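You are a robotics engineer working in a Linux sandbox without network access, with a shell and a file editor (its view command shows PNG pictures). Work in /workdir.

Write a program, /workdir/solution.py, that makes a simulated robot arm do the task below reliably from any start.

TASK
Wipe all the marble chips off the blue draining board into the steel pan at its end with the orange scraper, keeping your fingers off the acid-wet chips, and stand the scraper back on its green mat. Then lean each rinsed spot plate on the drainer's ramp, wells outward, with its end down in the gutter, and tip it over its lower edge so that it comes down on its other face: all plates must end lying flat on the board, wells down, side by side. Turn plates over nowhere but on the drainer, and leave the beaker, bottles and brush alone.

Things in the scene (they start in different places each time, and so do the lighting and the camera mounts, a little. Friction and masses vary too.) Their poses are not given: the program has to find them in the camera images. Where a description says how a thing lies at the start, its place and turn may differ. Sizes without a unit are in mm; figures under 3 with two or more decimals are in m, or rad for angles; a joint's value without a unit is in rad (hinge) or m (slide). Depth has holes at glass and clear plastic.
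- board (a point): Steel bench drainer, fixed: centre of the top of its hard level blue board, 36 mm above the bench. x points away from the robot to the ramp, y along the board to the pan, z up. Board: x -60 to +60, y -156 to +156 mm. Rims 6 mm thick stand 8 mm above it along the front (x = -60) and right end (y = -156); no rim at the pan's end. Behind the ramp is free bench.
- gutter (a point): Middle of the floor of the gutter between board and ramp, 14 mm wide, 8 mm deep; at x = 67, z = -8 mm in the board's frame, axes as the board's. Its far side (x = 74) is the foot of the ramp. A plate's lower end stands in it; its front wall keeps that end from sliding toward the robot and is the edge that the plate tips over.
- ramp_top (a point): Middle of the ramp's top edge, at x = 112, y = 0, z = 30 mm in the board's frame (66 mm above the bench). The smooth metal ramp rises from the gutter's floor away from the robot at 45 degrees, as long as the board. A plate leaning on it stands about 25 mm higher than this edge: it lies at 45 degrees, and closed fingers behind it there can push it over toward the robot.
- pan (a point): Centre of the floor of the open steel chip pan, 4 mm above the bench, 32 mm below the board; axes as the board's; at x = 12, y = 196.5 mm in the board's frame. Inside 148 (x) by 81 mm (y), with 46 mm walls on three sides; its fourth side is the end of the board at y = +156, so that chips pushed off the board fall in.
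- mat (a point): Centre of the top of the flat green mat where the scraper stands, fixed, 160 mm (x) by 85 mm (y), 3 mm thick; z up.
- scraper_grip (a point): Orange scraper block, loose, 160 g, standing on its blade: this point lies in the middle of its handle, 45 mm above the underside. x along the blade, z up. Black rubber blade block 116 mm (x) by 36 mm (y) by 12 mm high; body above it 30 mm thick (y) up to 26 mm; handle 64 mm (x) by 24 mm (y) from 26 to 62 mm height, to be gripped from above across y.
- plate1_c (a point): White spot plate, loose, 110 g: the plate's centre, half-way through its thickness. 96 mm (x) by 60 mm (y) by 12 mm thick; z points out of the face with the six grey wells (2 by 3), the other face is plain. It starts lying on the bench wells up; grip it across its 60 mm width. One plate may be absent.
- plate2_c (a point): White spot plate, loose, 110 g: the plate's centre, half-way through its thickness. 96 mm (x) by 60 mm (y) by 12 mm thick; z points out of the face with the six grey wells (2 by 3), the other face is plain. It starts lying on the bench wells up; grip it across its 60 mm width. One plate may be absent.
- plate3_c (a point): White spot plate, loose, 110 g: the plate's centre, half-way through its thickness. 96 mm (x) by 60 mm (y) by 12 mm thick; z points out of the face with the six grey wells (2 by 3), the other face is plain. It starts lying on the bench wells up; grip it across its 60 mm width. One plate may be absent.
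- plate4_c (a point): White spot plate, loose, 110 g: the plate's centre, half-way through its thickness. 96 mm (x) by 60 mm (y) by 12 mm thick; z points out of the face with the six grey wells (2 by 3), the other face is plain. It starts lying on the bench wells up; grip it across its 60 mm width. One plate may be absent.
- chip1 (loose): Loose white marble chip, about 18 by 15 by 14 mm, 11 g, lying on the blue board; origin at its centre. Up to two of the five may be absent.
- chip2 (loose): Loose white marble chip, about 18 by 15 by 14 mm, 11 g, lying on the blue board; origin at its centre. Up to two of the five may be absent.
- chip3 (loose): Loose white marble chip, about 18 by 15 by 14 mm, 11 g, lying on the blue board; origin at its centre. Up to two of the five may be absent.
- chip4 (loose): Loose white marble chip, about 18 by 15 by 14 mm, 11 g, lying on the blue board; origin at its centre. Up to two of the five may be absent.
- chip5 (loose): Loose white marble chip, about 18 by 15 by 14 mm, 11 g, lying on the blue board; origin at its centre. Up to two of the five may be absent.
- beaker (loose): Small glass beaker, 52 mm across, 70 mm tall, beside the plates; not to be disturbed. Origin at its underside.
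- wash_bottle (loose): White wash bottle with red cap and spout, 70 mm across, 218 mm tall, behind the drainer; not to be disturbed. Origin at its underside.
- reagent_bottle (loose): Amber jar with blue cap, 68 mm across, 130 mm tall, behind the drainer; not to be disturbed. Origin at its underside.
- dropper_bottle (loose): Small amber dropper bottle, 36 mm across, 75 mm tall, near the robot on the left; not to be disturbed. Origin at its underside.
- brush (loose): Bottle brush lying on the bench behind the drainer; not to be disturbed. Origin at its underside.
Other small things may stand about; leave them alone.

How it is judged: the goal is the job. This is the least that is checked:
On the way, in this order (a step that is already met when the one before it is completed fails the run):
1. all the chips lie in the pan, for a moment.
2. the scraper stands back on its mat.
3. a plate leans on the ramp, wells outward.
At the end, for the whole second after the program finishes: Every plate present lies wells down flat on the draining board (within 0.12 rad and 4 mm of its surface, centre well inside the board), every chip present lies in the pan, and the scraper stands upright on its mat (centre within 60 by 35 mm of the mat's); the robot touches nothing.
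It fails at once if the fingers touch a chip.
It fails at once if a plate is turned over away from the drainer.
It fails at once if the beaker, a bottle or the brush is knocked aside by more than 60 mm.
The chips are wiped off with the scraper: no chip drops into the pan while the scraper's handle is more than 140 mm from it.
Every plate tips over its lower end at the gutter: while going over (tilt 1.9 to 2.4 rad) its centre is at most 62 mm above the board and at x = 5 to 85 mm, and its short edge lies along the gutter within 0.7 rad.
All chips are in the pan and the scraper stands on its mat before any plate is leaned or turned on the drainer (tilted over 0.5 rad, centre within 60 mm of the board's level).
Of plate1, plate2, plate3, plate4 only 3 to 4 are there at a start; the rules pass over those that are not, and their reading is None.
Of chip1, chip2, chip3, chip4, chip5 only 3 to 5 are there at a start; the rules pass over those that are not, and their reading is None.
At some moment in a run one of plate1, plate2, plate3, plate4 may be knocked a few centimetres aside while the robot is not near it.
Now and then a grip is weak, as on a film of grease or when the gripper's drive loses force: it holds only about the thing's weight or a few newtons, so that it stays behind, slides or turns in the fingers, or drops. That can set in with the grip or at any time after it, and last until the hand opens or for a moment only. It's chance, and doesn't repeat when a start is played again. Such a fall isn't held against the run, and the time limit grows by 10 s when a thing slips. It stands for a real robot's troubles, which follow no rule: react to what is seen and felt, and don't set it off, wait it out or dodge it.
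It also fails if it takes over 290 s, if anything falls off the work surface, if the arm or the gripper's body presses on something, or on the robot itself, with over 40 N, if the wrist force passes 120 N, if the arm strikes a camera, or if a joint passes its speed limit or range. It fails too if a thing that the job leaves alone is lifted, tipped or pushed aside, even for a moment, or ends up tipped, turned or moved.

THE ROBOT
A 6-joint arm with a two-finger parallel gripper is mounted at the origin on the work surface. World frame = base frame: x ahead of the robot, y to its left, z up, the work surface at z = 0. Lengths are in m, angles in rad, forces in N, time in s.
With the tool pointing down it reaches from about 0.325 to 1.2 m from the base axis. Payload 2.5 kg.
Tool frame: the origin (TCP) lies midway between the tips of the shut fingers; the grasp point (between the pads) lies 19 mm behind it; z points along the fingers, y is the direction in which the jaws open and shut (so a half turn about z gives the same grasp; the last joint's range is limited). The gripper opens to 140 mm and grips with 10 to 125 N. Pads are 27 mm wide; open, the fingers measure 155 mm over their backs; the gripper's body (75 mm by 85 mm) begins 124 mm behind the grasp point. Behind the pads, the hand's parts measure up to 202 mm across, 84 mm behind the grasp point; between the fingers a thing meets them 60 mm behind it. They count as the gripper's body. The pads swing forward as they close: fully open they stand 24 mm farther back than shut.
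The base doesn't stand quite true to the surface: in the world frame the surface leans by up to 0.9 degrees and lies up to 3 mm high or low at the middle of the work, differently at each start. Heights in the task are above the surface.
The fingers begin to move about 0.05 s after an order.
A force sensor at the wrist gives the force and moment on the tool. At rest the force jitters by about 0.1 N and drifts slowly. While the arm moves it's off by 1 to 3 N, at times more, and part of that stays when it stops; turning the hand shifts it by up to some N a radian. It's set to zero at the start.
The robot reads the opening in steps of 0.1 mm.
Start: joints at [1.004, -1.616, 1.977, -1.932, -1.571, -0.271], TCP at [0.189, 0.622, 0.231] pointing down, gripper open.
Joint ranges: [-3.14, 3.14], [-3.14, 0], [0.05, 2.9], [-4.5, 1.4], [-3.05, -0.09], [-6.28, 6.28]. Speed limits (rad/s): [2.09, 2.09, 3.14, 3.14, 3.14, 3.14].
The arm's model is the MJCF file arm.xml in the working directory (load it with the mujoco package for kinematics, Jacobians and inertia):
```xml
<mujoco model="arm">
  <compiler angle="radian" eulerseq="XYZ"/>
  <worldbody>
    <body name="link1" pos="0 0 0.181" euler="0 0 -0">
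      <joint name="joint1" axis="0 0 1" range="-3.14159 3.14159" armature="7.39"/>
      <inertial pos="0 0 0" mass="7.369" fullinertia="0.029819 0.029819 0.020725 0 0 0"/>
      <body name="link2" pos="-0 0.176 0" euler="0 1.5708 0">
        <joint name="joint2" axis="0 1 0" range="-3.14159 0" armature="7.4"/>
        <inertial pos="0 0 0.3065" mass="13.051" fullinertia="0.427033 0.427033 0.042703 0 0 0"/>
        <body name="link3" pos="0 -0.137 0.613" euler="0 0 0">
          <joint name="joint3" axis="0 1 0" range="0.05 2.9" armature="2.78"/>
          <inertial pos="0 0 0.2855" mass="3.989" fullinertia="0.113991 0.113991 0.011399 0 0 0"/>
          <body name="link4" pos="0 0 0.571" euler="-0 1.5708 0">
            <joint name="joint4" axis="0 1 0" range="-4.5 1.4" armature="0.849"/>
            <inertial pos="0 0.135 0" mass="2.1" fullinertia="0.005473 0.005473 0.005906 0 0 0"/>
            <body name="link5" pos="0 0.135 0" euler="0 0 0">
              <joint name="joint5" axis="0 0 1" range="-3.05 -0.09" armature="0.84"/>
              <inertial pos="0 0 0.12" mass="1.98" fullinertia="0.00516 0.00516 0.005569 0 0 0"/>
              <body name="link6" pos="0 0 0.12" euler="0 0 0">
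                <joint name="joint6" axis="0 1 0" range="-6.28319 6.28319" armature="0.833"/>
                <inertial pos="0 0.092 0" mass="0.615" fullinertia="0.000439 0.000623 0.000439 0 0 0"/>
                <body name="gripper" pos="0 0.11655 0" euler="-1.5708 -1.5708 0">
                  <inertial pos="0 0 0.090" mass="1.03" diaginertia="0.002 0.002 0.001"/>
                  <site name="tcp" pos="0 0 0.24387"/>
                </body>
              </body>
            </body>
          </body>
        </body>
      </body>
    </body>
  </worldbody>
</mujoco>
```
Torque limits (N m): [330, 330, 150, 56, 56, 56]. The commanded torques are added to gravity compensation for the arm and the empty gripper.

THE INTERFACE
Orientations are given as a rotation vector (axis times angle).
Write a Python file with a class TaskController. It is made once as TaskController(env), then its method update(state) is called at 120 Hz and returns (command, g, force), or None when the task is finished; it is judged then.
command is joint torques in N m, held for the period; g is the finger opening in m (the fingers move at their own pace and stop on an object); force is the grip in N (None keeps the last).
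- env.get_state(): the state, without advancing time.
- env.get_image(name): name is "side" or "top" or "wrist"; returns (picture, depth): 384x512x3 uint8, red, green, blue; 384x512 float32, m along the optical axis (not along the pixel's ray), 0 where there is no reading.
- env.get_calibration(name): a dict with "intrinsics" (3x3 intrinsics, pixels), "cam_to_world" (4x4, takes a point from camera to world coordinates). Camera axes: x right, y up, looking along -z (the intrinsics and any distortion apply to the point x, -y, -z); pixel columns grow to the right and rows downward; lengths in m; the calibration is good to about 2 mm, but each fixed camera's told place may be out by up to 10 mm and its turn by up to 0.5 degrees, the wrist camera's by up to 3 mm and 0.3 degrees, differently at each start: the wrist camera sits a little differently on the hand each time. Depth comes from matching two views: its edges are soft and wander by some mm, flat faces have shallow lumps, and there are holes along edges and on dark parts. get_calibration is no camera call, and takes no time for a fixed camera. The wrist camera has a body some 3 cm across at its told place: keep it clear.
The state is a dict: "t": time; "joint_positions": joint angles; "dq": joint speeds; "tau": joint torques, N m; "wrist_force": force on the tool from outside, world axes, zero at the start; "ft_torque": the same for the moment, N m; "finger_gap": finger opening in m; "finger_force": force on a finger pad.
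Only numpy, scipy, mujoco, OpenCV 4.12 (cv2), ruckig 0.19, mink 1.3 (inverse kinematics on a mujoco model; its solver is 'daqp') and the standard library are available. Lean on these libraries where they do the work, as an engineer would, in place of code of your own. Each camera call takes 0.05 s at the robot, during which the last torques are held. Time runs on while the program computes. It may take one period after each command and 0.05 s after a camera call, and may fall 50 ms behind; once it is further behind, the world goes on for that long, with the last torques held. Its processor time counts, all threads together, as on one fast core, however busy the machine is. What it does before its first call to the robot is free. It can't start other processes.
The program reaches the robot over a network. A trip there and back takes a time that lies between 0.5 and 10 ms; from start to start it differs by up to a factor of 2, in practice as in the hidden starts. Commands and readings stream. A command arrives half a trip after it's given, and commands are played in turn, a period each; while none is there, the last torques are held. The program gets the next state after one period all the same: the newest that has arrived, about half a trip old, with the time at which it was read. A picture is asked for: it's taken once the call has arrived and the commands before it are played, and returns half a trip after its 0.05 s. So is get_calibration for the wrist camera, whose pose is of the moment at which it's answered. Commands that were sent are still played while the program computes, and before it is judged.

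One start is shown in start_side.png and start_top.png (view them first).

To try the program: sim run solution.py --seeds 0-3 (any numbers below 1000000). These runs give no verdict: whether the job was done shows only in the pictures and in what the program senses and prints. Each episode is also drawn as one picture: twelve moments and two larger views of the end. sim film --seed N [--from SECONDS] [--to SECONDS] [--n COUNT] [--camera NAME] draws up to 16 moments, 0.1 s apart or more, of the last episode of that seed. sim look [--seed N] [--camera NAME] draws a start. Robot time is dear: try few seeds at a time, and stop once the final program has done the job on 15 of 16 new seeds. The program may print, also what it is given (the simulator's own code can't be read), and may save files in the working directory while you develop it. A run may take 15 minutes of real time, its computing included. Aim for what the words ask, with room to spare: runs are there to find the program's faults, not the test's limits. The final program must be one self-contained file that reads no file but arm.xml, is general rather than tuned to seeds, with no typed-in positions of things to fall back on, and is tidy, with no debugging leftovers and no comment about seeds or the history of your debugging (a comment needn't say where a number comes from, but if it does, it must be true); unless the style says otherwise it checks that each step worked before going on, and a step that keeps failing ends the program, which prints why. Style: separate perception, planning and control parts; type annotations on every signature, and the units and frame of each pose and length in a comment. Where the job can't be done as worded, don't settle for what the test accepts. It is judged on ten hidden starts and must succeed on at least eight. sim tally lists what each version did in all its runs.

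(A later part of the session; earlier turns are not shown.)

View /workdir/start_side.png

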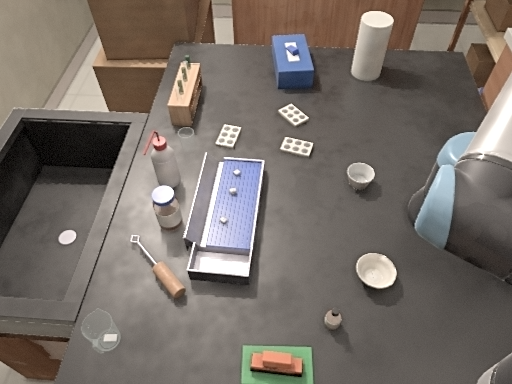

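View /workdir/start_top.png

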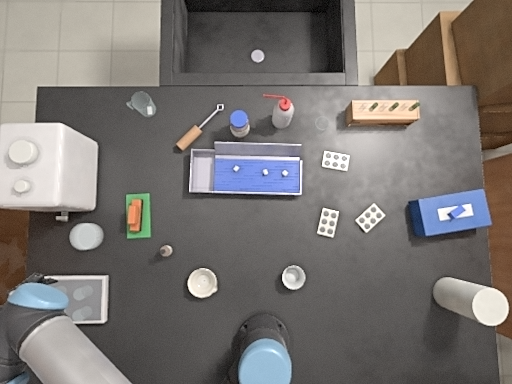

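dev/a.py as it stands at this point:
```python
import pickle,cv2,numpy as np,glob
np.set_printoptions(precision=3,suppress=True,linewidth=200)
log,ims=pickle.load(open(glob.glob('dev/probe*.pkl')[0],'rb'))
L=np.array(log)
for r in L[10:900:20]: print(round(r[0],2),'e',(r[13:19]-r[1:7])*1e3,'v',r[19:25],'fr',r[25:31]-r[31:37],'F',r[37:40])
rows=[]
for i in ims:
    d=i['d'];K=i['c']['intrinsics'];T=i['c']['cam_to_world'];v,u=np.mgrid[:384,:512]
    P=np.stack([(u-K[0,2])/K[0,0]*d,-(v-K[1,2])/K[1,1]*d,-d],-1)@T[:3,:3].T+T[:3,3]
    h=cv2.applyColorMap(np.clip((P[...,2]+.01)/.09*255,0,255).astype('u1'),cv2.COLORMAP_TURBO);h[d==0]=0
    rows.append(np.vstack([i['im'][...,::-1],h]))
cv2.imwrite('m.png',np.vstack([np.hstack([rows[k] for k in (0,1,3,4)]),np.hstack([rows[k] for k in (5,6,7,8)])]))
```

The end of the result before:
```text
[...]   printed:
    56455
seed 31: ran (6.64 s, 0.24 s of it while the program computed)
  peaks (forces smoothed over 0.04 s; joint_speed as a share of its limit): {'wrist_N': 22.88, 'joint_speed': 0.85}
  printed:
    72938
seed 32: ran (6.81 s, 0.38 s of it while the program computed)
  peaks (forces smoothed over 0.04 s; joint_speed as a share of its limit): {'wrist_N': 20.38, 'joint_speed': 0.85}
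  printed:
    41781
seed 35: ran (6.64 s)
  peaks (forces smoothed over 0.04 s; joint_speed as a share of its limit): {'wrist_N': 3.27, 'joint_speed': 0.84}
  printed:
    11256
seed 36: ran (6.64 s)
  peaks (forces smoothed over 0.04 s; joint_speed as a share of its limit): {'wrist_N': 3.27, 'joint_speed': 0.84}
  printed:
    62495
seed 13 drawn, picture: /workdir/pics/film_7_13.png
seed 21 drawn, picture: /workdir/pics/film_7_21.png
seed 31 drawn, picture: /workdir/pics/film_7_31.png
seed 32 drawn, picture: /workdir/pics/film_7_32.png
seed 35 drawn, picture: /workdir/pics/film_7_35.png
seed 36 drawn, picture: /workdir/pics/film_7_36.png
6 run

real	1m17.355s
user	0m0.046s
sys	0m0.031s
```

```bash
cd /workdir; cd dev; mv s18655.pkl d13.pkl; mv s56455.pkl d21.pkl; mv s72938.pkl d31.pkl; mv s41781.pkl d32.pkl; mv s11256.pkl d35.pkl; mv s62495.pkl d36.pkl; cd ..; cat > dev/c.py <<'E'
import pickle,cv2,numpy as np,glob
np.set_printoptions(precision=3,suppress=True,linewidth=200)
def cloud(i):
    d=i['d'];K=i['c']['intrinsics'];T=i['c']['cam_to_world'];v,u=np.mgrid[:384,:512]
    return np.stack([(u-K[0,2])/K[0,0]*d,-(v-K[1,2])/K[1,1]*d,-d],-1)@T[:3,:3].T+T[:3,3]
out=[]
for s in(13,21,31,32,35,36):
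    log,ims=pickle.load(open(f'dev/d{s}.pkl','rb'));L=np.array(log);dt=np.diff(L[:,0]);k=np.where(dt>.02)[0];print(s,L[k,0],dt[k],abs(L[:,13:19]-L[:,1:7]).max(0))
    i=ims[3];P=cloud(i);hsv=cv2.cvtColor(i['im'],cv2.COLOR_RGB2HSV);ok=i['d']>0
    m=ok&(abs(hsv[...,0].astype(int)-114)<10)&(hsv[...,1]>60)&(abs(P[...,2]-.036)<.015)
    n,l,st,_=cv2.connectedComponentsWithStats(m.astype('u1'));m=l==1+np.argmax(st[1:,4])
    (cx,cy),(w,h),a=cv2.minAreaRect((P[m][:,:2]*1e3).astype('f4'));a=np.radians((a+45)%90-45);print(cx,cy,w,h,a)
    R=np.array([[np.cos(a),-np.sin(a),0],[np.sin(a),np.cos(a),0],[0,0,1]]);z=np.median(P[m][:,2])
    im=np.zeros((400,500,3),'u1');H=np.full((400,500),-50.)
    for j in ims[:2]+ims[2:]:
        Q=(cloud(j)*1e3-[cx,cy,z*1e3])@R;o=(j['d']>(.25 if j['n']=='wrist' else 0))&(abs(Q[...,1])<249)&(Q[...,0]>-99)&(Q[...,0]<299)
        if j['n']=='side': continue
        q=Q[o];r=(300-q[:,0]).astype(int);c=(250-q[:,1]).astype(int);np.maximum.at(H,(r,c),q[:,2])
    H=cv2.dilate(H,np.ones((2,2)));im=cv2.applyColorMap(np.clip((H+40)/220*255,0,255).astype('u1'),cv2.COLORMAP_TURBO)
    for x in(112,142,170): cv2.line(im,(0,300-x),(500,300-x),(255,255,255))
    cv2.line(im,(250+117,240),(250+117,360),(255,255,255))
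    out.append(np.vstack([im[:,:500],ims[3]['im'][:,:500,::-1]]))
cv2.imwrite('m.png',np.vstack([np.hstack(out[:3]),np.hstack(out[3:])]))
E
python dev/c.py
```

View /workdir/m.png

```text
13 [0.042 1.458 2.875] [0.283 0.058 0.058] [0.057 0.017 0.01  0.007 0.001 0.068]
564.1864013671875 86.7719497680664 305.372802734375 120.39456176757812 -0.06004589362385307
21 [0.042 1.458 2.875] [0.392 0.058 0.067] [0.126 0.036 0.025 0.011 0.004 0.145]
578.5003662109375 -24.940185546875 315.44744873046875 122.08197784423828 -0.09468536360640471
31 [0.042 1.458 2.875] [0.35  0.058 0.067] [0.099 0.03  0.016 0.007 0.003 0.104]
600.106201171875 5.4587249755859375 323.55267333984375 122.14881896972656 -0.0058930428601273385
32 [0.042 1.458 2.875] [0.325 0.058 0.058] [0.083 0.023 0.015 0.008 0.003 0.09 ]
557.07861328125 98.93614196777344 301.6839294433594 120.19169616699219 -0.04363163340320419
35 [0.042 1.458 2.875] [0.108 0.058 0.067] [0.005 0.001 0.    0.    0.    0.006]
579.0445556640625 29.69915771484375 122.6348876953125 315.84466552734375 0.11037311348167998
36 [0.042 1.458 2.875] [0.108 0.058 0.058] [0.005 0.001 0.001 0.001 0.    0.006]
507.7236633300781 78.39146423339844 313.42523193359375 121.13760375976562 -0.023603064109154272
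```

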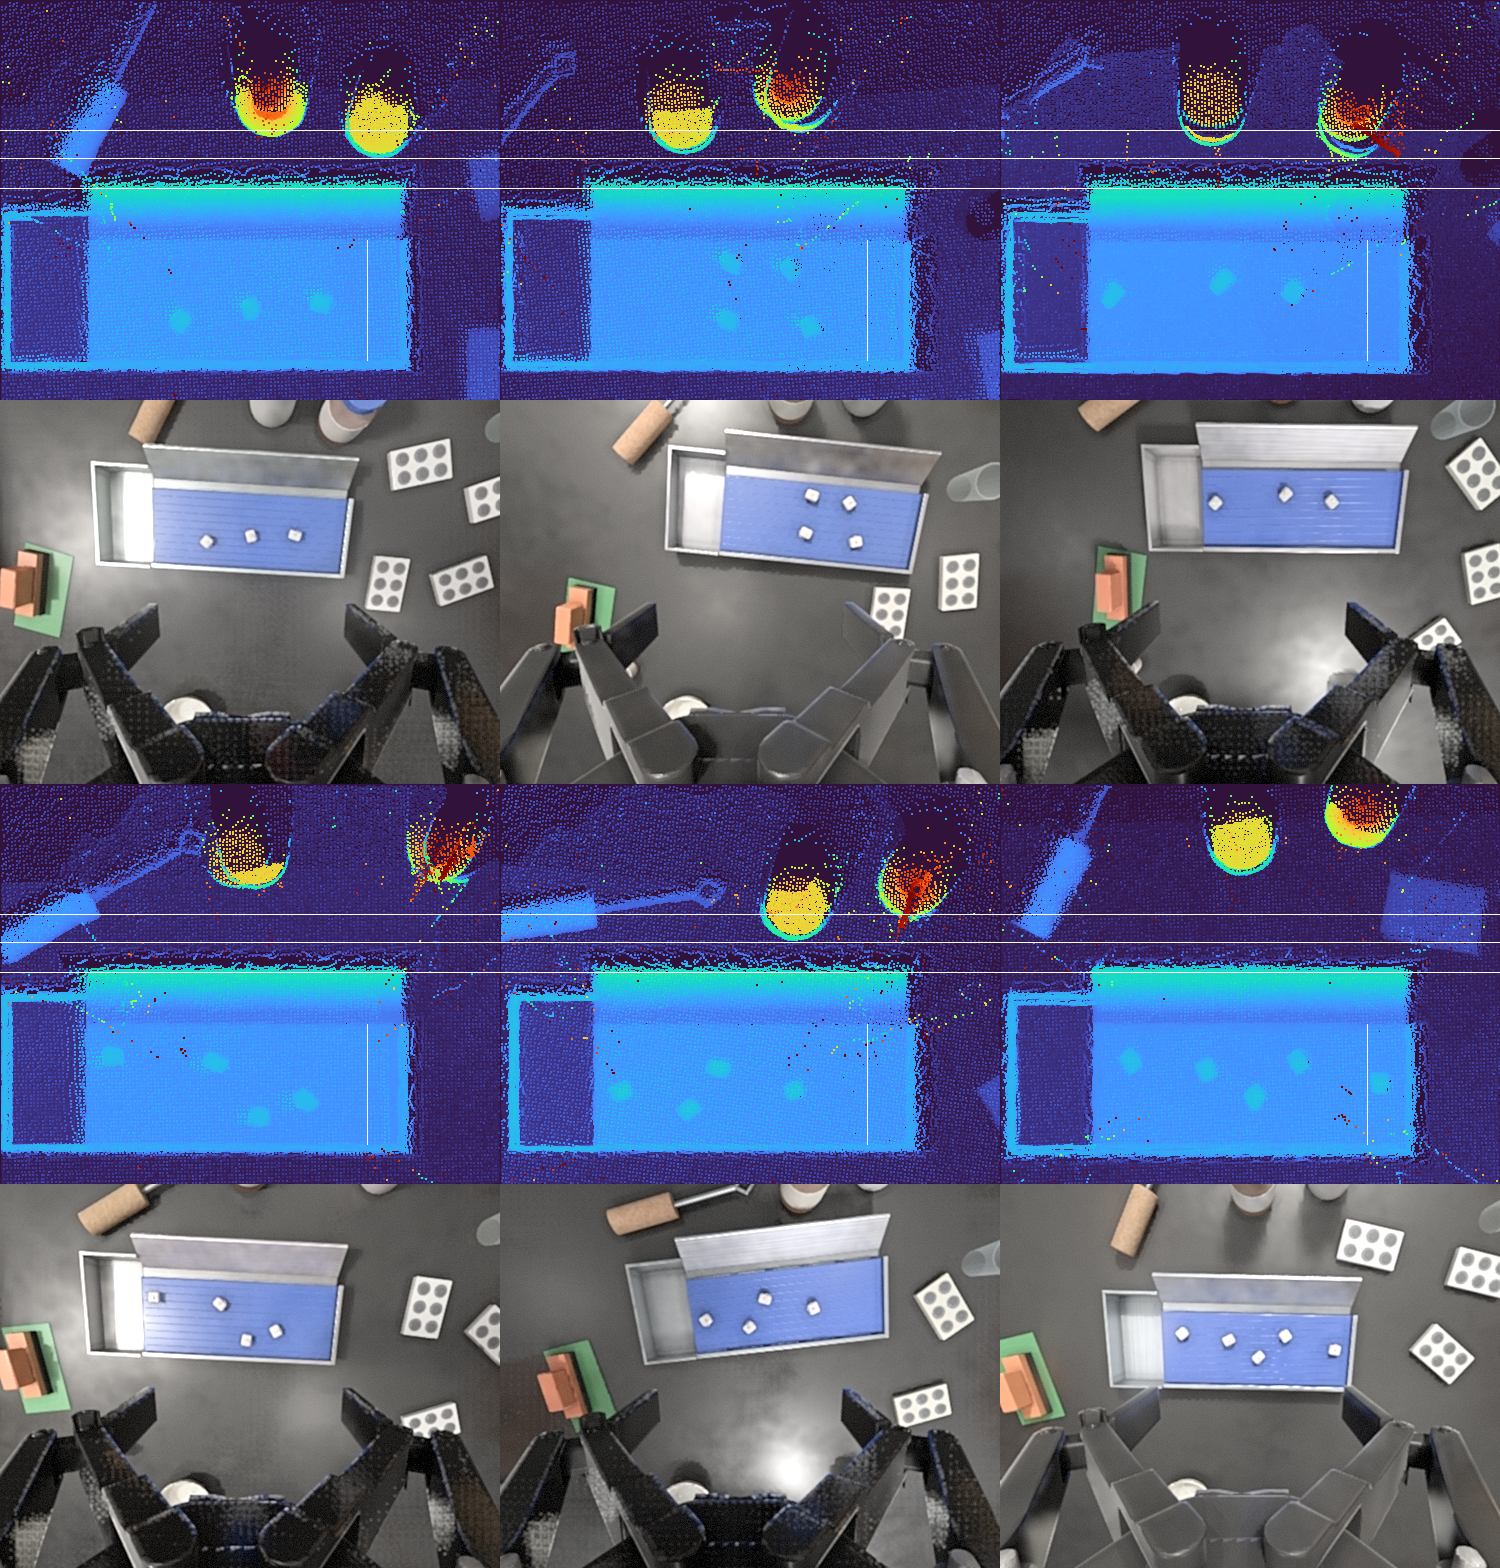

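```bash
cd /workdir; cat > solution.py <<'E'
"""Wipe the chips off the draining board, then turn the spot plates over on its ramp.

Parts: geometry, perception, planning, control, and the task that strings them together.

Lengths are in m, angles in rad, forces in N, times in s.  A pose is a 4x4 matrix.  Poses and
points are in the BOARD frame (origin at the centre of the board's top, x to the ramp, y to
the pan, z up) unless a comment names another: world (robot base), tool (origin at the TCP,
z along the fingers, y along the jaws, x toward the wrist camera), or an object's own frame.
"""
from __future__ import annotations

import itertools
from collections import deque
from dataclasses import dataclass
from typing import Any, Generator, Iterator, Sequence, TypeVar

import cv2
import mink
import mujoco
import numpy as np
import ruckig
from scipy.interpolate import CubicSpline
from scipy.ndimage import gaussian_filter1d
from scipy.optimize import least_squares
from scipy.spatial import cKDTree
from scipy.spatial.transform import Rotation

Array = np.ndarray
T = TypeVar("T")
Steps = Generator[None, None, T]  # an activity that yields once per control period

PERIOD = 1 / 120  # s

# The drainer (m, board frame).
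BENCH_Z = -0.036
BOARD_X, BOARD_Y = 0.060, 0.156  # half sizes
RIM_THICKNESS, RIM_Z = 0.006, 0.008
GUTTER_Z, RAMP_FOOT_X, RAMP_TOP_X = -0.008, 0.074, 0.112
RAMP_ANGLE = np.pi / 4  # rad
PAN_X, PAN_END_Y = (-0.062, 0.086), 0.237  # inside
PAN_FLOOR_Z, PAN_WALL_Z, PAN_WALL = -0.032, 0.014, 0.004

# Loose things (m, own frames).  A box is a row of centre x, y, z and half sizes x, y, z.
PLATE_L, PLATE_W, PLATE_T = 0.096, 0.060, 0.012
PLATE_BOXES = np.array([[0, 0, 0, PLATE_L / 2, PLATE_W / 2, PLATE_T / 2]])
BLADE_HALF = 0.018  # half the blade's thickness
SCRAPER_BOXES = np.array([[0, 0, 0.006, 0.058, BLADE_HALF, 0.006],  # origin at the underside
                          [0, 0, 0.019, 0.056, 0.015, 0.007],
                          [0, 0, 0.044, 0.032, 0.012, 0.018]])
HANDLE_L, HANDLE_W = 0.064, 0.024
MAT_L, MAT_W, MAT_T = 0.160, 0.085, 0.003
CHIP_H = 0.014
BEAKER_H = 0.070

# The gripper (m).
FULL_OPEN, PAD_HALF_WIDTH, PAD_THICKNESS, PAD_LENGTH = 0.140, 0.0135, 0.0075, 0.066


class Mishap(Exception):
    """A step went wrong in a way that a fresh look and another try may mend."""


class Failure(Exception):
    """The job cannot go on."""


# ======================================================================================
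# Geometry
# ======================================================================================

def pose(position: Sequence[float] = (0, 0, 0), rotvec: Sequence[float] = (0, 0, 0)) -> Array:
    """Pose from a position (m) and a rotation vector (rad)."""
    result = np.eye(4)
    result[:3, :3] = cv2.Rodrigues(np.asarray(rotvec, float))[0]
    result[:3, 3] = position
    return result


def pose_from_axes(position: Sequence[float], x: Sequence[float], z: Sequence[float]) -> Array:
    """Pose with the given z axis and an x axis as near to `x` as possible."""
    z = np.asarray(z, float) / np.linalg.norm(z)
    y = np.cross(z, x)
    y /= np.linalg.norm(y)
    result = np.eye(4)
    result[:3] = np.column_stack([np.cross(y, z), y, z, position])
    return result


def inverse(frame: Array) -> Array:
    return np.linalg.inv(frame)


def apply(frame: Array, points: Array) -> Array:
    """Points (..., 3) given in `frame`, expressed in the frame's parent."""
    return points @ frame[:3, :3].T + frame[:3, 3]


def shifted(frame: Array, x: float = 0.0, y: float = 0.0, z: float = 0.0) -> Array:
    """The pose moved along its parent's axes."""
    return pose((x, y, z)) @ frame


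def rotation_vector(frame: Array) -> Array:
    return Rotation.from_matrix(frame[:3, :3]).as_rotvec()


def separation(a: Array, b: Array) -> tuple[float, float]:
    """Distance (m) and angle (rad) between two poses."""
    cosine = (np.trace(a[:3, :3].T @ b[:3, :3]) - 1) / 2
    return float(np.linalg.norm(a[:3, 3] - b[:3, 3])), float(np.arccos(np.clip(cosine, -1, 1)))


def tilt(frame: Array) -> float:
    """Angle (rad) between the pose's z axis and straight up."""
    return float(np.arccos(np.clip(frame[2, 2], -1, 1)))


def heading(frame: Array) -> float:
    """Bearing (rad) of the pose's x axis."""
    return float(np.arctan2(frame[1, 0], frame[0, 0]))


def wrap(angle: float, period: float = 2 * np.pi) -> float:
    return (angle + period / 2) % period - period / 2


def half_turned(frame: Array) -> Array:
    """The pose turned half round its own z axis, which leaves every object here looking alike."""
    return frame @ np.diag([-1.0, -1.0, 1.0, 1.0])


def facing(frame: Array, x: Sequence[float]) -> Array:
    """Of the pose and its half turn, the one whose x axis points more along `x`."""
    return frame if frame[:3, 0] @ x >= 0 else half_turned(frame)


def tool_down(position: Sequence[float], bearing: float = np.pi, lean: float = 0.0) -> Array:
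    """Tool pointing down, its camera toward `bearing`, the wrist leaning toward the robot."""
    return pose(position, (0, -lean, 0)) @ pose(rotvec=(0, 0, bearing)) @ np.diag([1.0, -1, -1, 1])


def box_distance(points: Array, boxes: Array) -> Array:
    """Signed distance (m) of each point from the union of the boxes, both in the same frame."""
    beyond = np.abs(points[:, None] - boxes[:, :3]) - boxes[:, 3:]
    outside = np.linalg.norm(np.maximum(beyond, 0), axis=2)
    return (outside + np.minimum(beyond.max(axis=2), 0)).min(axis=1)


def box_points(boxes: Array, step: float = 0.004) -> Array:
    """Points that fill the boxes."""
    grids = [np.meshgrid(*(np.linspace(c - h, c + h, int(2 * h / step) + 2)
                           for c, h in zip(box[:3], box[3:]))) for box in boxes]
    return np.vstack([np.stack(grid, -1).reshape(-1, 3) for grid in grids])


def over_drainer(points: Array, margin: float = 0.0) -> Array:
    """Whether points lie within the drainer's outline, pan included."""
    x, y = points[..., 0], points[..., 1]
    back = np.where(y < BOARD_Y + margin, RAMP_TOP_X, PAN_X[1] + PAN_WALL)
    return ((x > -BOARD_X - RIM_THICKNESS - margin) & (x < back + margin)
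            & (y > -BOARD_Y - RIM_THICKNESS - margin) & (y < PAN_END_Y + PAN_WALL + margin))


def support_height(points: Array) -> Array:
    """Height (m) of the bare bench or drainer beneath each point."""
    x, y = points[..., 0], points[..., 1]
    in_pan = (x > PAN_X[0]) & (x < PAN_X[1]) & (y < PAN_END_Y)
    return np.select(
        [~over_drainer(points), y > BOARD_Y, x > BOARD_X, (x < -BOARD_X) | (y < -BOARD_Y)],
        [BENCH_Z, np.where(in_pan, PAN_FLOOR_Z, PAN_WALL_Z),
         GUTTER_Z + np.maximum(x - RAMP_FOOT_X, 0), RIM_Z], 0.0)


# ======================================================================================
# Perception
# ======================================================================================

class View:
    """A colour and depth picture, and the place it was taken from."""

    def __init__(self, rgb: Array, depth: Array, intrinsics: Array, camera: Array,
                 hand_range: float = 0.0) -> None:
        self.rgb, self.depth, self.intrinsics = rgb, depth, intrinsics
        self.camera = camera  # camera pose in the frame in which results are wanted
        self.hsv = cv2.cvtColor(rgb, cv2.COLOR_RGB2HSV)
        self.valid = depth > hand_range  # nearer readings (m) are of the hand itself
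        rows, columns = np.indices(depth.shape, dtype=np.float32)
        self.local = self.rays(columns, rows) * depth[..., None]  # camera frame
        self.points = apply(camera, self.local)

    def move_to(self, camera: Array) -> None:
        """Adopt a corrected camera pose."""
        self.camera, self.points = camera, apply(camera, self.local)

    def rays(self, columns: Array, rows: Array) -> Array:
        """Directions of pixels at unit depth (camera frame)."""
        k = self.intrinsics
        return np.stack([(columns - k[0, 2]) / k[0, 0], (k[1, 2] - rows) / k[1, 1],
                         -np.ones_like(rows)], -1)

    def sample(self, image: Array, points: Array) -> Array:
        """Values of `image` where a grid of points (rows, columns, 3) appears in this view."""
        p, k = apply(inverse(self.camera), points), self.intrinsics
        columns = k[0, 2] - k[0, 0] * p[..., 0] / p[..., 2]
        rows = k[1, 2] + k[1, 1] * p[..., 1] / p[..., 2]
        return cv2.remap(image.astype(np.float32), columns.astype(np.float32),
                         rows.astype(np.float32), cv2.INTER_LINEAR,
                         borderMode=cv2.BORDER_REPLICATE)

    def coloured(self, hues: tuple[int, int], saturation: int, value: int = 60) -> Array:
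        """Mask of pixels in a range of OpenCV hues, with at least this saturation and value."""
        return cv2.inRange(self.hsv, (hues[0], saturation, value), (hues[1], 255, 255)) > 0

    def whitish(self) -> Array:
        return cv2.inRange(self.hsv, (0, 0, 105), (180, 70, 255)) > 0

    def smooth(self) -> Array:
        """Mask of depth readings that are not smeared across an edge."""
        kernel = np.ones((3, 3), np.uint8)
        farthest = cv2.dilate(self.depth, kernel)
        nearest = cv2.erode(np.where(self.depth > 0, self.depth, np.float32(9)), kernel)
        return self.valid & (farthest - nearest < 0.025 * self.depth)


@dataclass
class Plate:
    pose: Array  # centre; x along its length, z out of the face that was seen
    wells_seen: bool  # that face is the one with the wells


def opened(mask: Array, size: int) -> Array:
    """The mask without parts thinner than `size` pixels."""
    kernel = cv2.getStructuringElement(cv2.MORPH_ELLIPSE, (size, size))
    return cv2.morphologyEx(mask.astype(np.uint8), cv2.MORPH_OPEN, kernel) > 0


def filled(mask: Array) -> Array:
    """The mask with its holes closed."""
    outlines, _ = cv2.findContours(mask.astype(np.uint8), cv2.RETR_EXTERNAL,
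                                   cv2.CHAIN_APPROX_SIMPLE)
    return cv2.drawContours(np.zeros(mask.shape, np.uint8), outlines, -1, 1, cv2.FILLED) > 0


def blobs(mask: Array, least: int) -> Iterator[Array]:
    """Masks of the connected parts with at least `least` pixels, largest first."""
    _, labels, stats, _ = cv2.connectedComponentsWithStats(mask.astype(np.uint8))
    areas = stats[1:, cv2.CC_STAT_AREA]
    return (labels == i + 1 for i in np.argsort(-areas) if areas[i] >= least)


def thinned(points: Array, count: int) -> Array:
    return points[::max(1, len(points) // count)]


def fit_plane(points: Array, tolerance: float) -> Array:
    """Pose whose xy plane holds most of the points within `tolerance` (m); z points upward."""
    points = thinned(points, 1500)
    a, b, c = points[np.random.default_rng(0).integers(len(points), size=(3, 60))]
    normals = np.cross(b - a, c - a)
    lengths = np.linalg.norm(normals, axis=1)
    near = np.abs(points @ normals.T - (a * normals).sum(axis=1)) < tolerance * lengths
    inliers = near[:, near.sum(axis=0).argmax()]
    for _ in range(3):
        centre = points[inliers].mean(axis=0)
        axes = np.linalg.svd(points[inliers] - centre, full_matrices=False)[2]
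        inliers = np.abs((points - centre) @ axes[2]) < tolerance
    return pose_from_axes(centre, axes[0], axes[2] * np.copysign(1, axes[2, 2]))


def fit_rectangle(xy: Array) -> tuple[Array, float, float]:
    """Smallest rectangle round points in a plane: pose (x along its length), length, width."""
    centre, (a, b), degrees = cv2.minAreaRect(xy[:, :2].astype(np.float32))
    angle = np.radians(degrees if a >= b else degrees + 90)
    return pose((*centre, 0), (0, 0, angle)), max(a, b), min(a, b)


def fit_bench(view: View) -> Array:
    """Pose on the bench's surface, from a view in the world frame."""
    return fit_plane(view.points[view.valid & (np.abs(view.points[..., 2]) < 0.03)], 0.003)


def find_board(view: View) -> Array:
    """Rough pose of the board (world frame) from a view of the whole bench."""
    level = fit_bench(view) @ pose((0, 0, -BENCH_Z))
    points = apply(inverse(level), view.points)
    at_height = view.valid & (np.abs(points[..., 2]) < 0.008)
    blue = view.coloured((100, 128), 45)
    glare = view.hsv[..., 2] > 245
    parts = list(blobs(opened(at_height & (blue | glare), 3), 300))
    if not parts:
        raise Failure("the draining board is not in sight")
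    part = max(parts, key=lambda mask: (mask & blue).sum())
    rectangle = fit_rectangle(points[part])[0]
    return facing(level @ rectangle @ pose(rotvec=(0, 0, np.pi / 2)), (1, 0, 0))


def refine_board(view: View, board: Array) -> Array:
    """Board pose (world frame) fitted to the bench's plane and the four edges of the blue."""
    level = fit_bench(view) @ pose((0, 0, -BENCH_Z))
    board = pose_from_axes(board[:3, 3], board[:3, 0], level[:3, 2])
    board = board @ pose((0, 0, -apply(inverse(level), board[:3, 3])[2]))
    blueness = view.rgb[..., 2].astype(np.float32) - view.rgb[..., 0]
    marks, outward = [], []
    for side in (-1, 1):
        marks += [(side * BOARD_X, y, 0) for y in np.linspace(-0.14, 0.14, 57)]
        marks += [(x, side * BOARD_Y, 0) for x in np.linspace(-0.05, 0.05, 21)]
        outward += [(side, 0, 0)] * 57 + [(0, side, 0)] * 21
    marks, outward = np.array(marks), np.array(outward, float)
    design = np.column_stack([outward[:, :2], np.cross(marks, outward)[:, 2]])
    for reach in (0.025, 0.008):
        offsets = np.arange(-reach, reach, 0.0004)
        across = marks[:, None] + offsets[:, None] * outward[:, None]
        fall = -gaussian_filter1d(view.sample(blueness, apply(board, across)), 3, order=1)
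        found, weight = offsets[fall.argmax(axis=1)], fall.max(axis=1) / fall.max()
        x, y, turn = least_squares(lambda p: weight * (design @ p - found), np.zeros(3),
                                   loss="soft_l1", f_scale=0.001).x
        board = board @ pose((x, y, 0), (0, 0, turn))
    if np.median(np.abs(design @ (x, y, turn) - found)) > 0.004:
        raise Failure("the blue area does not have the board's outline")
    return board


def calibrate_mount(tools: Sequence[Array], boards: Sequence[Array]) -> Array:
    """Correction (tool frame) of the wrist camera's mount that makes two sightings agree.

    The board was seen at `boards` with the tool at `tools` (world frame), half a turn apart.
    """
    def disagreement(p: Array) -> Array:
        a, b = (t @ pose(p[:3], p[3:]) @ inverse(t) @ seen for t, seen in zip(tools, boards))
        error = inverse(a) @ b
        return np.r_[error[:3, 3], 0.3 * rotation_vector(error), 0.05 * p]

    best = least_squares(disagreement, np.zeros(6), max_nfev=8).x
    return pose(best[:3], best[3:])


def find_chips(view: View) -> tuple[list[Array], bool]:
    """Point clouds of the chips on the board or in the gutter, and whether the pan holds any."""
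    x, y, z = np.moveaxis(view.points, -1, 0)
    rise = z - support_height(view.points)
    raised = view.smooth() & view.whitish() & (rise > 0.006) & (rise < 0.032)
    on_board = (x > 0.002 - BOARD_X) & (x < 0.095) & (y > 0.002 - BOARD_Y) & (y < BOARD_Y)
    in_pan = ((x > PAN_X[0] + 0.004) & (x < PAN_X[1] - 0.004)
              & (y > BOARD_Y + 0.004) & (y < PAN_END_Y - 0.004))
    chips = [view.points[part] for part in blobs(opened(raised & on_board, 3), 15)]
    return chips, bool(opened(raised & in_pan, 3).sum() > 15)


def find_mat(view: View) -> Array | None:
    """Pose of the mat's top, if its whole outline shows."""
    low = view.valid & (np.abs(view.points[..., 2] - BENCH_Z - MAT_T) < 0.008)
    green = opened(low & view.coloured((45, 85), 45), 3)
    if green.sum() < 50:
        return None
    rectangle, length, width = fit_rectangle(view.points[green])
    whole = abs(length - MAT_L) < 0.012 and abs(width - MAT_W) < 0.012
    return shifted(rectangle, z=BENCH_Z + MAT_T) if whole else None


def fit_scraper(points: Array, guess: Array) -> tuple[float, Array]:
    """Misfit (m) and pose of the scraper's orange part, fitted to points from a first guess."""
    local = apply(inverse(guess), thinned(points, 300))

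    def distances(p: Array) -> Array:
        return np.r_[box_distance(apply(pose(p[:3], p[3:]), local), SCRAPER_BOXES[1:]), 0.02 * p]

    fit = least_squares(distances, np.zeros(6), loss="soft_l1", f_scale=0.001, max_nfev=15,
                        x_scale=[1, 1, 1, 20, 20, 20])
    return float(np.abs(fit.fun).mean()), guess @ inverse(pose(fit.x[:3], fit.x[3:]))


def orange_clouds(view: View) -> list[Array]:
    """Point clouds of the orange things that are about as long as the scraper."""
    height = view.points[..., 2] - BENCH_Z
    orange = view.coloured((4, 17), 60, 90) & view.valid & (height > 0.005) & (height < 0.2)
    smooth = view.smooth()
    joined = cv2.dilate(opened(orange, 3).astype(np.uint8), np.ones((5, 5), np.uint8))
    clouds = [view.points[part & orange & smooth] for part in blobs(joined, 120)]
    return [c for c in clouds if len(c) > 30 and 0.05 < fit_rectangle(c)[1] < 0.135]


def find_scraper(view: View, near: Array | None = None) -> Array | None:
    """Pose of the scraper, standing or fallen; `near` is a point within 0.2 m of it."""
    fits = []
    for cloud in orange_clouds(view):
        if near is not None and np.linalg.norm(cloud.mean(axis=0)[:2] - near[:2]) > 0.2:
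            continue
        top = np.percentile(cloud[:, 2], 90)
        outline = shifted(fit_rectangle(cloud)[0], z=top)
        crown = cloud[cloud[:, 2] > top - 0.006].mean(axis=0)
        fits.append(fit_scraper(cloud, pose_from_axes(crown - (0, 0, 0.062), outline[:3, 0],
                                                      (0, 0, 1))))
        if fits[-1][0] > 0.0012:
            on_side = pose((0, 0.037, -0.015), (np.pi / 2, 0, 0))
            fits += [fit_scraper(cloud, way @ on_side) for way in (outline, half_turned(outline))]
    misfit, found = min(fits, key=lambda fit: fit[0], default=(np.inf, None))
    return found if misfit < 0.0025 else None


def split_plates(xy: Array) -> list[Array]:
    """Poses (in the plane of the points) of plate outlines that a flat patch is made of."""
    cell = 0.002  # m
    corner = xy.mean(axis=0) - np.ptp(xy, axis=0).max() - 0.02
    size = int((2 * np.ptp(xy, axis=0).max() + 0.04) / cell)
    cells = np.round((xy - corner) / cell).astype(int)
    patch = np.zeros((size, size), np.uint8)
    patch[cells[:, 1], cells[:, 0]] = 1
    patch = opened(filled(cv2.morphologyEx(patch, cv2.MORPH_CLOSE, np.ones((3, 3)))), 7)
    found = []
    for part in blobs(patch, int(0.7 * PLATE_L * PLATE_W / cell ** 2)):
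        rectangle, length, width = fit_rectangle(np.argwhere(part)[:, ::-1] * cell + corner)
        if abs(length - PLATE_L) < 0.012 and abs(width - PLATE_W) < 0.010:
            if part.sum() * cell ** 2 > 0.85 * length * width:
                found.append(rectangle)
        elif part.sum() * cell ** 2 > 1.6 * PLATE_L * PLATE_W:
            found += [shifted(p, *corner) for p in peel_plates(part, cell)]
    return found


def peel_plates(patch: Array, cell: float) -> list[Array]:
    """Poses of touching plates in a raster (`cell` m a pixel), peeled off from its edge inward."""
    rest, found = patch.astype(np.float32), []
    inner = round(PLATE_L / cell) - 1, round(PLATE_W / cell) - 1
    outer = inner[0] + 6, inner[1] + 6
    shape, middle = rest.shape[::-1], (rest.shape[1] / 2, rest.shape[0] / 2)
    while rest.sum() > 0.8 * inner[0] * inner[1]:
        best = (-np.inf, None, 0.0)
        for degrees in range(0, 180, 3):
            turn = cv2.getRotationMatrix2D(middle, degrees, 1)
            turned = cv2.warpAffine(rest, turn, shape)
            inside, around = (cv2.boxFilter(turned, -1, s, normalize=False) for s in (inner, outer))
            _, score, _, spot = cv2.minMaxLoc(2 * inside - around)
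            if score > best[0] and inside[spot[::-1]] > 0.9 * inner[0] * inner[1]:
                best = score, cv2.invertAffineTransform(turn) @ (*spot, 1), degrees
        _, centre, degrees = best
        if centre is None:
            break
        found.append(pose((*centre * cell, 0), (0, 0, np.radians(degrees))))
        cv2.fillConvexPoly(rest, np.round(cv2.boxPoints((centre, inner, degrees))).astype(int), 0)
    return found


def shows_wells(view: View, face: Array) -> bool:
    """Whether the plate face at this pose is darker at the six wells than between them."""
    wells = [(x, y, 0) for x in (-0.030, 0, 0.030) for y in (-0.014, 0.014)]
    lands = [(x, 0, 0) for x in (-0.043, -0.015, 0.015, 0.043)]
    value = view.sample(view.hsv[..., 2], apply(face, np.array([wells + lands])))[0]
    return bool(np.median(value[:6]) < 0.88 * np.median(value[6:]))


def find_plates(view: View, region: Array | bool = True) -> list[Plate]:
    """All plates that show a whole face within a mask of the picture."""
    rise = view.points[..., 2] - support_height(view.points)
    mask = view.valid & view.whitish() & (rise > 0.006) & region
    plates = []
    for part in blobs(opened(filled(mask), 3), 150):
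        points = view.points[part & view.valid]
        pixel = float(np.median(view.depth[part])) / view.intrinsics[0, 0]  # m
        tolerance = max(0.0025, 1.2 * pixel)
        for _ in range(4):
            if len(points) * pixel ** 2 < 0.4 * PLATE_L * PLATE_W:
                break
            plane = fit_plane(points, tolerance)
            local = apply(inverse(plane), points)
            flat = np.abs(local[:, 2]) < tolerance
            if np.ptp(local[flat], axis=0).max() < 0.35:
                for outline in split_plates(local[flat, :2]):
                    face = plane @ outline
                    plates.append(Plate(face @ pose((0, 0, -PLATE_T / 2)), shows_wells(view, face)))
            points = points[~flat]
    return plates


def find_resting_plates(view: View) -> list[Plate]:
    """The plates that lie on the bench, or lie or lean on the drainer."""
    ceiling = np.where(over_drainer(view.points, 0.05), 0.09, BENCH_Z + 0.045)
    return find_plates(view, view.points[..., 2] < ceiling)


def find_held_plate(view: View, tool: Array) -> Plate | None:
    """The plate between the fingers."""
    local = apply(inverse(tool), view.points)
    between = (np.abs(local[..., 1]) < PLATE_W / 2) & (np.hypot(local[..., 0], local[..., 2]) < 0.09)
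    plates = [p for p in find_plates(view, between) if separation(p.pose, tool)[0] < 0.05]
    return min(plates, key=lambda p: separation(p.pose, tool)[0], default=None)


def find_glassware(view: View) -> Array:
    """Points on upright cylinders that stand for the holes glass leaves in a view from above."""
    holes = opened(view.depth == 0, 2)
    holes = opened(filled(cv2.morphologyEx(holes.astype(np.uint8), cv2.MORPH_CLOSE,
                                           np.ones((5, 5)))), 7)
    points = [np.empty((0, 3))]
    for part in blobs(holes, 80):
        (column, row), sides, _ = cv2.minAreaRect(np.argwhere(part)[:, ::-1].astype(np.float32))
        ray = view.camera[:3, :3] @ view.rays(np.array(column), np.array(row))
        depth = (BENCH_Z + BEAKER_H / 2 - view.camera[2, 3]) / ray[2]
        radius = min(sides) / 2 * depth / view.intrinsics[0, 0] + 0.003
        angle, z = np.meshgrid(np.linspace(0, 2 * np.pi, 40), np.linspace(-1, 1, 9) * BEAKER_H / 2)
        wall = np.stack([radius * np.cos(angle), radius * np.sin(angle), z], -1).reshape(-1, 3)
        points.append(view.camera[:3, 3] + depth * ray + wall)
    return np.vstack(points)


def find_standing(view: View) -> Array:
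    """Points of whatever stands on the bench beside the drainer, one for each 4 mm cube."""
    z = view.points[..., 2]
    red = view.coloured((170, 180), 110) | view.coloured((0, 3), 110)  # the thin spout
    points = view.points[(view.smooth() | (red & view.valid)) & (z > BENCH_Z + 0.016) & (z < 0.42)]
    points = points[~over_drainer(points, 0.012)]
    cubes = np.round(points / 0.004).astype(np.int64) @ (1, 1 << 12, 1 << 24)
    points = points[np.unique(cubes, return_index=True)[1]]
    crowded = cKDTree(points).query(points, k=[5], distance_upper_bound=0.009)[0][:, 0] < np.inf
    return points[crowded]


# ======================================================================================
# Planning
# ======================================================================================

TIP_GAP = 0.0022  # m, fingertips above the underside of a plate that they grip
SLOT_PITCH, SLOT_REACH = 0.075, 0.114  # m, between plates on the board; largest |y| of one
REST_X = 0.015  # m, x of the centre of a plate laid on the board
FAR = 0.03  # m, clearances are not told apart beyond this


@dataclass
class Grasp:
    hold: Array  # pose of the object in the tool frame
    width: float  # m, finger gap when gripped
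    opening: float  # m, finger gap for coming and going
    cost: float = 0.0  # m of clearance that it is worth giving up to avoid this grasp


@dataclass
class Push:
    lean: float  # rad, of the wrist toward the robot
    offset: float  # m, of the fingers along y from the plate's middle


def swing(gap: float) -> float:
    """How far (m) the fingertips stand behind the TCP at a finger gap: they ride on 0.1 m links."""
    return 0.1 * (1 - np.sqrt(1 - (5 * gap - 0.049) ** 2))


def hand_boxes(gap: float) -> Array:
    """Boxes (tool frame) round the pads, knuckles, links, body, camera and wrist."""
    tip, pad_y = -swing(gap), (gap + PAD_THICKNESS) / 2
    return np.array([
        [0, pad_y, tip - PAD_LENGTH / 2, PAD_HALF_WIDTH, PAD_THICKNESS / 2, PAD_LENGTH / 2],
        [0, -pad_y, tip - PAD_LENGTH / 2, PAD_HALF_WIDTH, PAD_THICKNESS / 2, PAD_LENGTH / 2],
        [0, 0, tip - PAD_LENGTH - 0.018, 0.019, gap / 2 + 0.034, 0.018],
        [0, 0, -0.150, 0.019, max(0.065, gap / 2 + 0.036), 0.050],
        [0, 0, -0.194, 0.042, 0.043, 0.051],
        [0.068, 0, -0.223, 0.025, 0.025, 0.025],
        [0, 0, -0.335, 0.060, 0.060, 0.091]])


def clearance(frames: Sequence[Array], boxes: Array, points: Array) -> float:
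    """Least distance (m, at most FAR) from the points to the boxes carried through the poses."""
    low = (boxes[:, :3] - boxes[:, 3:]).min(axis=0) - FAR
    high = (boxes[:, :3] + boxes[:, 3:]).max(axis=0) + FAR
    corners = np.array(list(itertools.product(*zip(low, high))))
    swept = np.vstack([apply(frame, corners) for frame in frames])
    points = points[((points > swept.min(axis=0)) & (points < swept.max(axis=0))).all(axis=1)]
    least = FAR
    for frame in frames:
        local = (points - frame[:3, 3]) @ frame[:3, :3]
        local = local[((local > low) & (local < high)).all(axis=1)]
        least = box_distance(local, boxes).min(initial=least)
    return float(least)


def drainer_points() -> Array:
    """Points on the parts of the drainer that rise above the board: rims, ramp and pan walls."""
    x = np.arange(-BOARD_X - RIM_THICKNESS + 1e-4, RAMP_TOP_X, 0.0029)
    y = np.arange(-BOARD_Y - RIM_THICKNESS + 1e-4, PAN_END_Y + PAN_WALL, 0.0029)
    points = np.stack(np.meshgrid(x, y, [0.0]), -1).reshape(-1, 3)
    points[:, 2] = support_height(points)
    return points[points[:, 2] > 0.001]


def straight(start: Array, goal: Array, bearing: float) -> tuple[list[Array], float]:
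    """Tool poses along a straight move, and the unwrapped heading (rad) at its end.

    `bearing` is the unwrapped heading at the start.  The hand turns the short way round unless
    that would wind the last joint too far.
    """
    turn = wrap(heading(goal) - heading(start))
    if abs(bearing + turn) > 4.5 and abs(turn) > 0.3:
        turn -= np.copysign(2 * np.pi, bearing + turn)
    bend = rotation_vector(pose(rotvec=(0, 0, -turn)) @ goal @ inverse(start))
    distance = separation(start, goal)[0]
    count = 4 + int(max(distance / 0.02, abs(turn) / 0.12, np.linalg.norm(bend) / 0.08))
    path = []
    for share in np.linspace(0, 1, count):
        frame = pose(rotvec=(0, 0, share * turn)) @ pose(rotvec=share * bend) @ start
        frame[:3, 3] = (1 - share) * start[:3, 3] + share * goal[:3, 3]
        path.append(frame)
    return path, bearing + turn


def routes(start: Array, goal: Array) -> Iterator[list[Array]]:
    """Ways from one tool pose to another, each a list of stops, the lowest and shortest first."""
    def at_least(frame: Array, z: float) -> Array:
        return shifted(frame, z=max(0.0, z - frame[2, 3]))

    yield [goal]
    level = max(start[2, 3], goal[2, 3])
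    for z in [level] + [z for z in (0.08, 0.13, 0.18, 0.24) if z > level + 0.01]:
        up, over = at_least(start, z), at_least(goal, z)
        yield [up, over, goal]
        yield [up, shifted(up, x=over[0, 3] - up[0, 3]), over, goal]
        yield [up, shifted(over, x=up[0, 3] - over[0, 3]), over, goal]


def plate_grasp(slant: float, along: float, opening: float, cost: float) -> Grasp:
    """Grasp across a plate's width, `along` (m) from its middle, the wrist slanted toward its +x."""
    x = np.array([-np.cos(slant), 0, np.sin(slant)])  # tool axes, plate frame
    z = np.array([-np.sin(slant), 0, -np.cos(slant)])
    tip = np.array([along - 0.014 * np.sin(slant), 0,
                    TIP_GAP - PLATE_T / 2 + PAD_HALF_WIDTH * abs(np.sin(slant))])
    return Grasp(inverse(pose_from_axes(tip + swing(PLATE_W) * z, x, z)), PLATE_W, opening, cost)


def leaning_grasps() -> list[Grasp]:
    """Grasps for leaning a plate.  The hand takes part of the ramp's slope on picking it up."""
    return [plate_grasp(slant, along, opening, slant_cost + 0.25 * abs(along) + opening_cost)
            for slant, slant_cost in ((0.44, 0.0), (0.26, 0.003))
            for along in (0.0, 0.014, -0.014, 0.028)
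            for opening, opening_cost in ((0.076, 0.0), (0.067, 0.005))]


def laying_grasps() -> list[Grasp]:
    """Grasps for moving a plate and laying it flat; the last spans its length."""
    grasps = [plate_grasp(slant, along, 0.067, 0.01 * slant + 0.1 * abs(along))
              for slant in (0.0, 0.35) for along in (0.0, 0.02, -0.02)]
    tool = tool_down((0, 0, TIP_GAP - PLATE_T / 2 - swing(PLATE_L)), np.pi / 2)  # plate frame
    return grasps + [Grasp(inverse(tool), PLATE_L, PLATE_L + 0.008, 0.004)]


def scraper_grasps(scraper: Array) -> list[Grasp]:
    """The working grasp across the handle or, if the scraper has fallen, one to right it."""
    if tilt(scraper) < 0.7:
        return [Grasp(inverse(tool_down((0, 0, 0.031))), HANDLE_W, 0.046)]
    slants = [np.array([0, side, 1]) / np.sqrt(2) for side in (1, -1)]  # scraper frame
    return [Grasp(inverse(pose_from_axes((0, 0, 0.040) - 0.002 * up, (0, 0, 1), -up)),
                  HANDLE_L, HANDLE_L + 0.016) for up in slants]


def leaning_pose(y: float) -> Array:
    """Pose of a plate that lies on the ramp with its end in the gutter, x pointing up the slope."""
    foot = pose((RAMP_FOOT_X - 0.001, y, GUTTER_Z), (0, -RAMP_ANGLE, 0))
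    return foot @ pose((PLATE_L / 2, 0, PLATE_T / 2))


def is_leaning(plate: Plate) -> bool:
    """Whether the plate leans on the ramp, wells outward, with its end down in the gutter."""
    y = plate.pose[1, 3]
    distance, angle = separation(facing(plate.pose, (0, 0, 1)), leaning_pose(y))
    return plate.wells_seen and distance < 0.007 and angle < 0.15 and abs(y) < BOARD_Y - 0.03


def is_laid(plate: Plate) -> bool:
    """Whether the plate lies wells down, flat and square, well within the board."""
    x, y, z = plate.pose[:3, 3]
    return (not plate.wells_seen and tilt(plate.pose) < 0.05 and abs(z - PLATE_T / 2) < 0.003
            and abs(x) < 0.028 and abs(y) < SLOT_REACH + 0.008
            and abs(wrap(heading(plate.pose), np.pi)) < 0.2)


def intrudes(plate: Plate, y: float) -> bool:
    """Whether the plate lies where one that is tipped over at `y` would come down."""
    reach = np.abs(plate.pose[1, :2]) @ (PLATE_L / 2, PLATE_W / 2)
    return abs(plate.pose[1, 3] - y) < reach + PLATE_W / 2 + 0.003


def push_path(y: float, push: Push) -> list[Array]:
    """Tool poses with which the shut fingers follow a leaning plate's top edge past the vertical."""
    path = []
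    for share in np.linspace(0, 1, 24):
        angle = RAMP_ANGLE - 0.12 + share * 1.38  # of the plate, from just short of the ramp's
        edge = (RAMP_FOOT_X - 0.001 + PLATE_L * np.cos(angle), y + push.offset,
                GUTTER_Z + PLATE_L * np.sin(angle))
        overlap = 0.016 - 0.005 * share  # the fingers creep upward, so friction never jams the plate
        path.append(tool_down(edge, lean=push.lean) @ pose((-PAD_HALF_WIDTH, 0, overlap)))
    return path


def backed_off(tool: Array, distance: float) -> Array:
    """The tool pose drawn back along the fingers."""
    return tool @ pose((0, 0, -distance))


def plan_push(y: float, bystanders: Array) -> Push | None:
    """How to tip a plate that leans at `y`, or None if something stands too close behind."""
    for offset, lean in itertools.product((0, 0.008, -0.008, 0.016, -0.016), (0.22, 0.42)):
        push = Push(lean, offset)
        first = tool_down((RAMP_FOOT_X + 0.075, y + offset, 0.051), lean=lean)
        first = first @ pose((-PAD_HALF_WIDTH, 0, 0.016))
        if clearance([first, backed_off(first, 0.04)], hand_boxes(0.0), bystanders) > 0.010:
            return push
    return None


def plan_slots(count: int, can_tip: dict[int, bool]) -> list[float]:
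    """Places (y, m) for the plates side by side, in the order in which to fill them.

    `can_tip` tells for y in mm whether a plate can be tipped there.  Places where it cannot
    come first: their plates are tipped at a later place and carried over.
    """
    pitch, layouts = round(1000 * SLOT_PITCH), []
    for first, gaps in itertools.product(can_tip, itertools.product(range(pitch - 6, pitch + 7, 3),
                                                                    repeat=count - 1)):
        ys = list(itertools.accumulate(gaps, initial=first))
        if ys[-1] not in can_tip:
            continue
        blocked = sum(not can_tip[y] for y in ys)
        if blocked < count and (blocked == 0 or min(gaps) >= pitch):
            layouts.append((30 * blocked + sum(abs(gap - pitch) for gap in gaps)
                            + 0.1 * abs(ys[0] + ys[-1]), ys))
    if not layouts:
        raise Failure("there is no room behind the ramp to tip a plate over")
    return [y / 1000 for y in sorted(min(layouts)[1], key=lambda y: (can_tip[y], -y))]


def plan_stroke(chips: Sequence[Array]) -> tuple[float, float]:
    """x and y (m) of the scraper at the start of a stroke; y may put it over the right rim."""
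    only_gutter = min(chip[:, 0].min() for chip in chips) > -0.025
    in_gutter = max(chip[:, 0].max() for chip in chips) > BOARD_X
    x = 0.017 if only_gutter and in_gutter else 0.002
    return x, min(chip[:, 1].min() for chip in chips) - BLADE_HALF - 0.010


# ======================================================================================
# Control
# ======================================================================================

class Arm:
    """Torque control of the arm along tool paths, and the gripper."""

    SPEED_LIMITS = np.array([2.09, 2.09, 3.14, 3.14, 3.14, 3.14])  # rad/s
    TORQUE_LIMITS = np.array([330, 330, 150, 56, 56, 56])  # N m
    DAMPING = np.array([3.5, 3.0, 2.0, 0.55, 0.55, 0.55])  # N m s/rad, of the joints
    KP, KD, KI = 350.0, 32.0, 1500.0  # 1/s^2, 1/s, 1/s^3
    BUMP = 18.0  # N, a change of wrist force that stops any move

    def __init__(self) -> None:
        self.model = mujoco.MjModel.from_xml_path("arm.xml")
        self.model.opt.gravity[:] = 0  # the robot compensates it
        self.data = mujoco.MjData(self.model)
        self.configuration = mink.Configuration(self.model)
        self.reach = mink.FrameTask("tcp", "site", position_cost=1.0, orientation_cost=0.3)
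        self.limits = [mink.ConfigurationLimit(self.model)]
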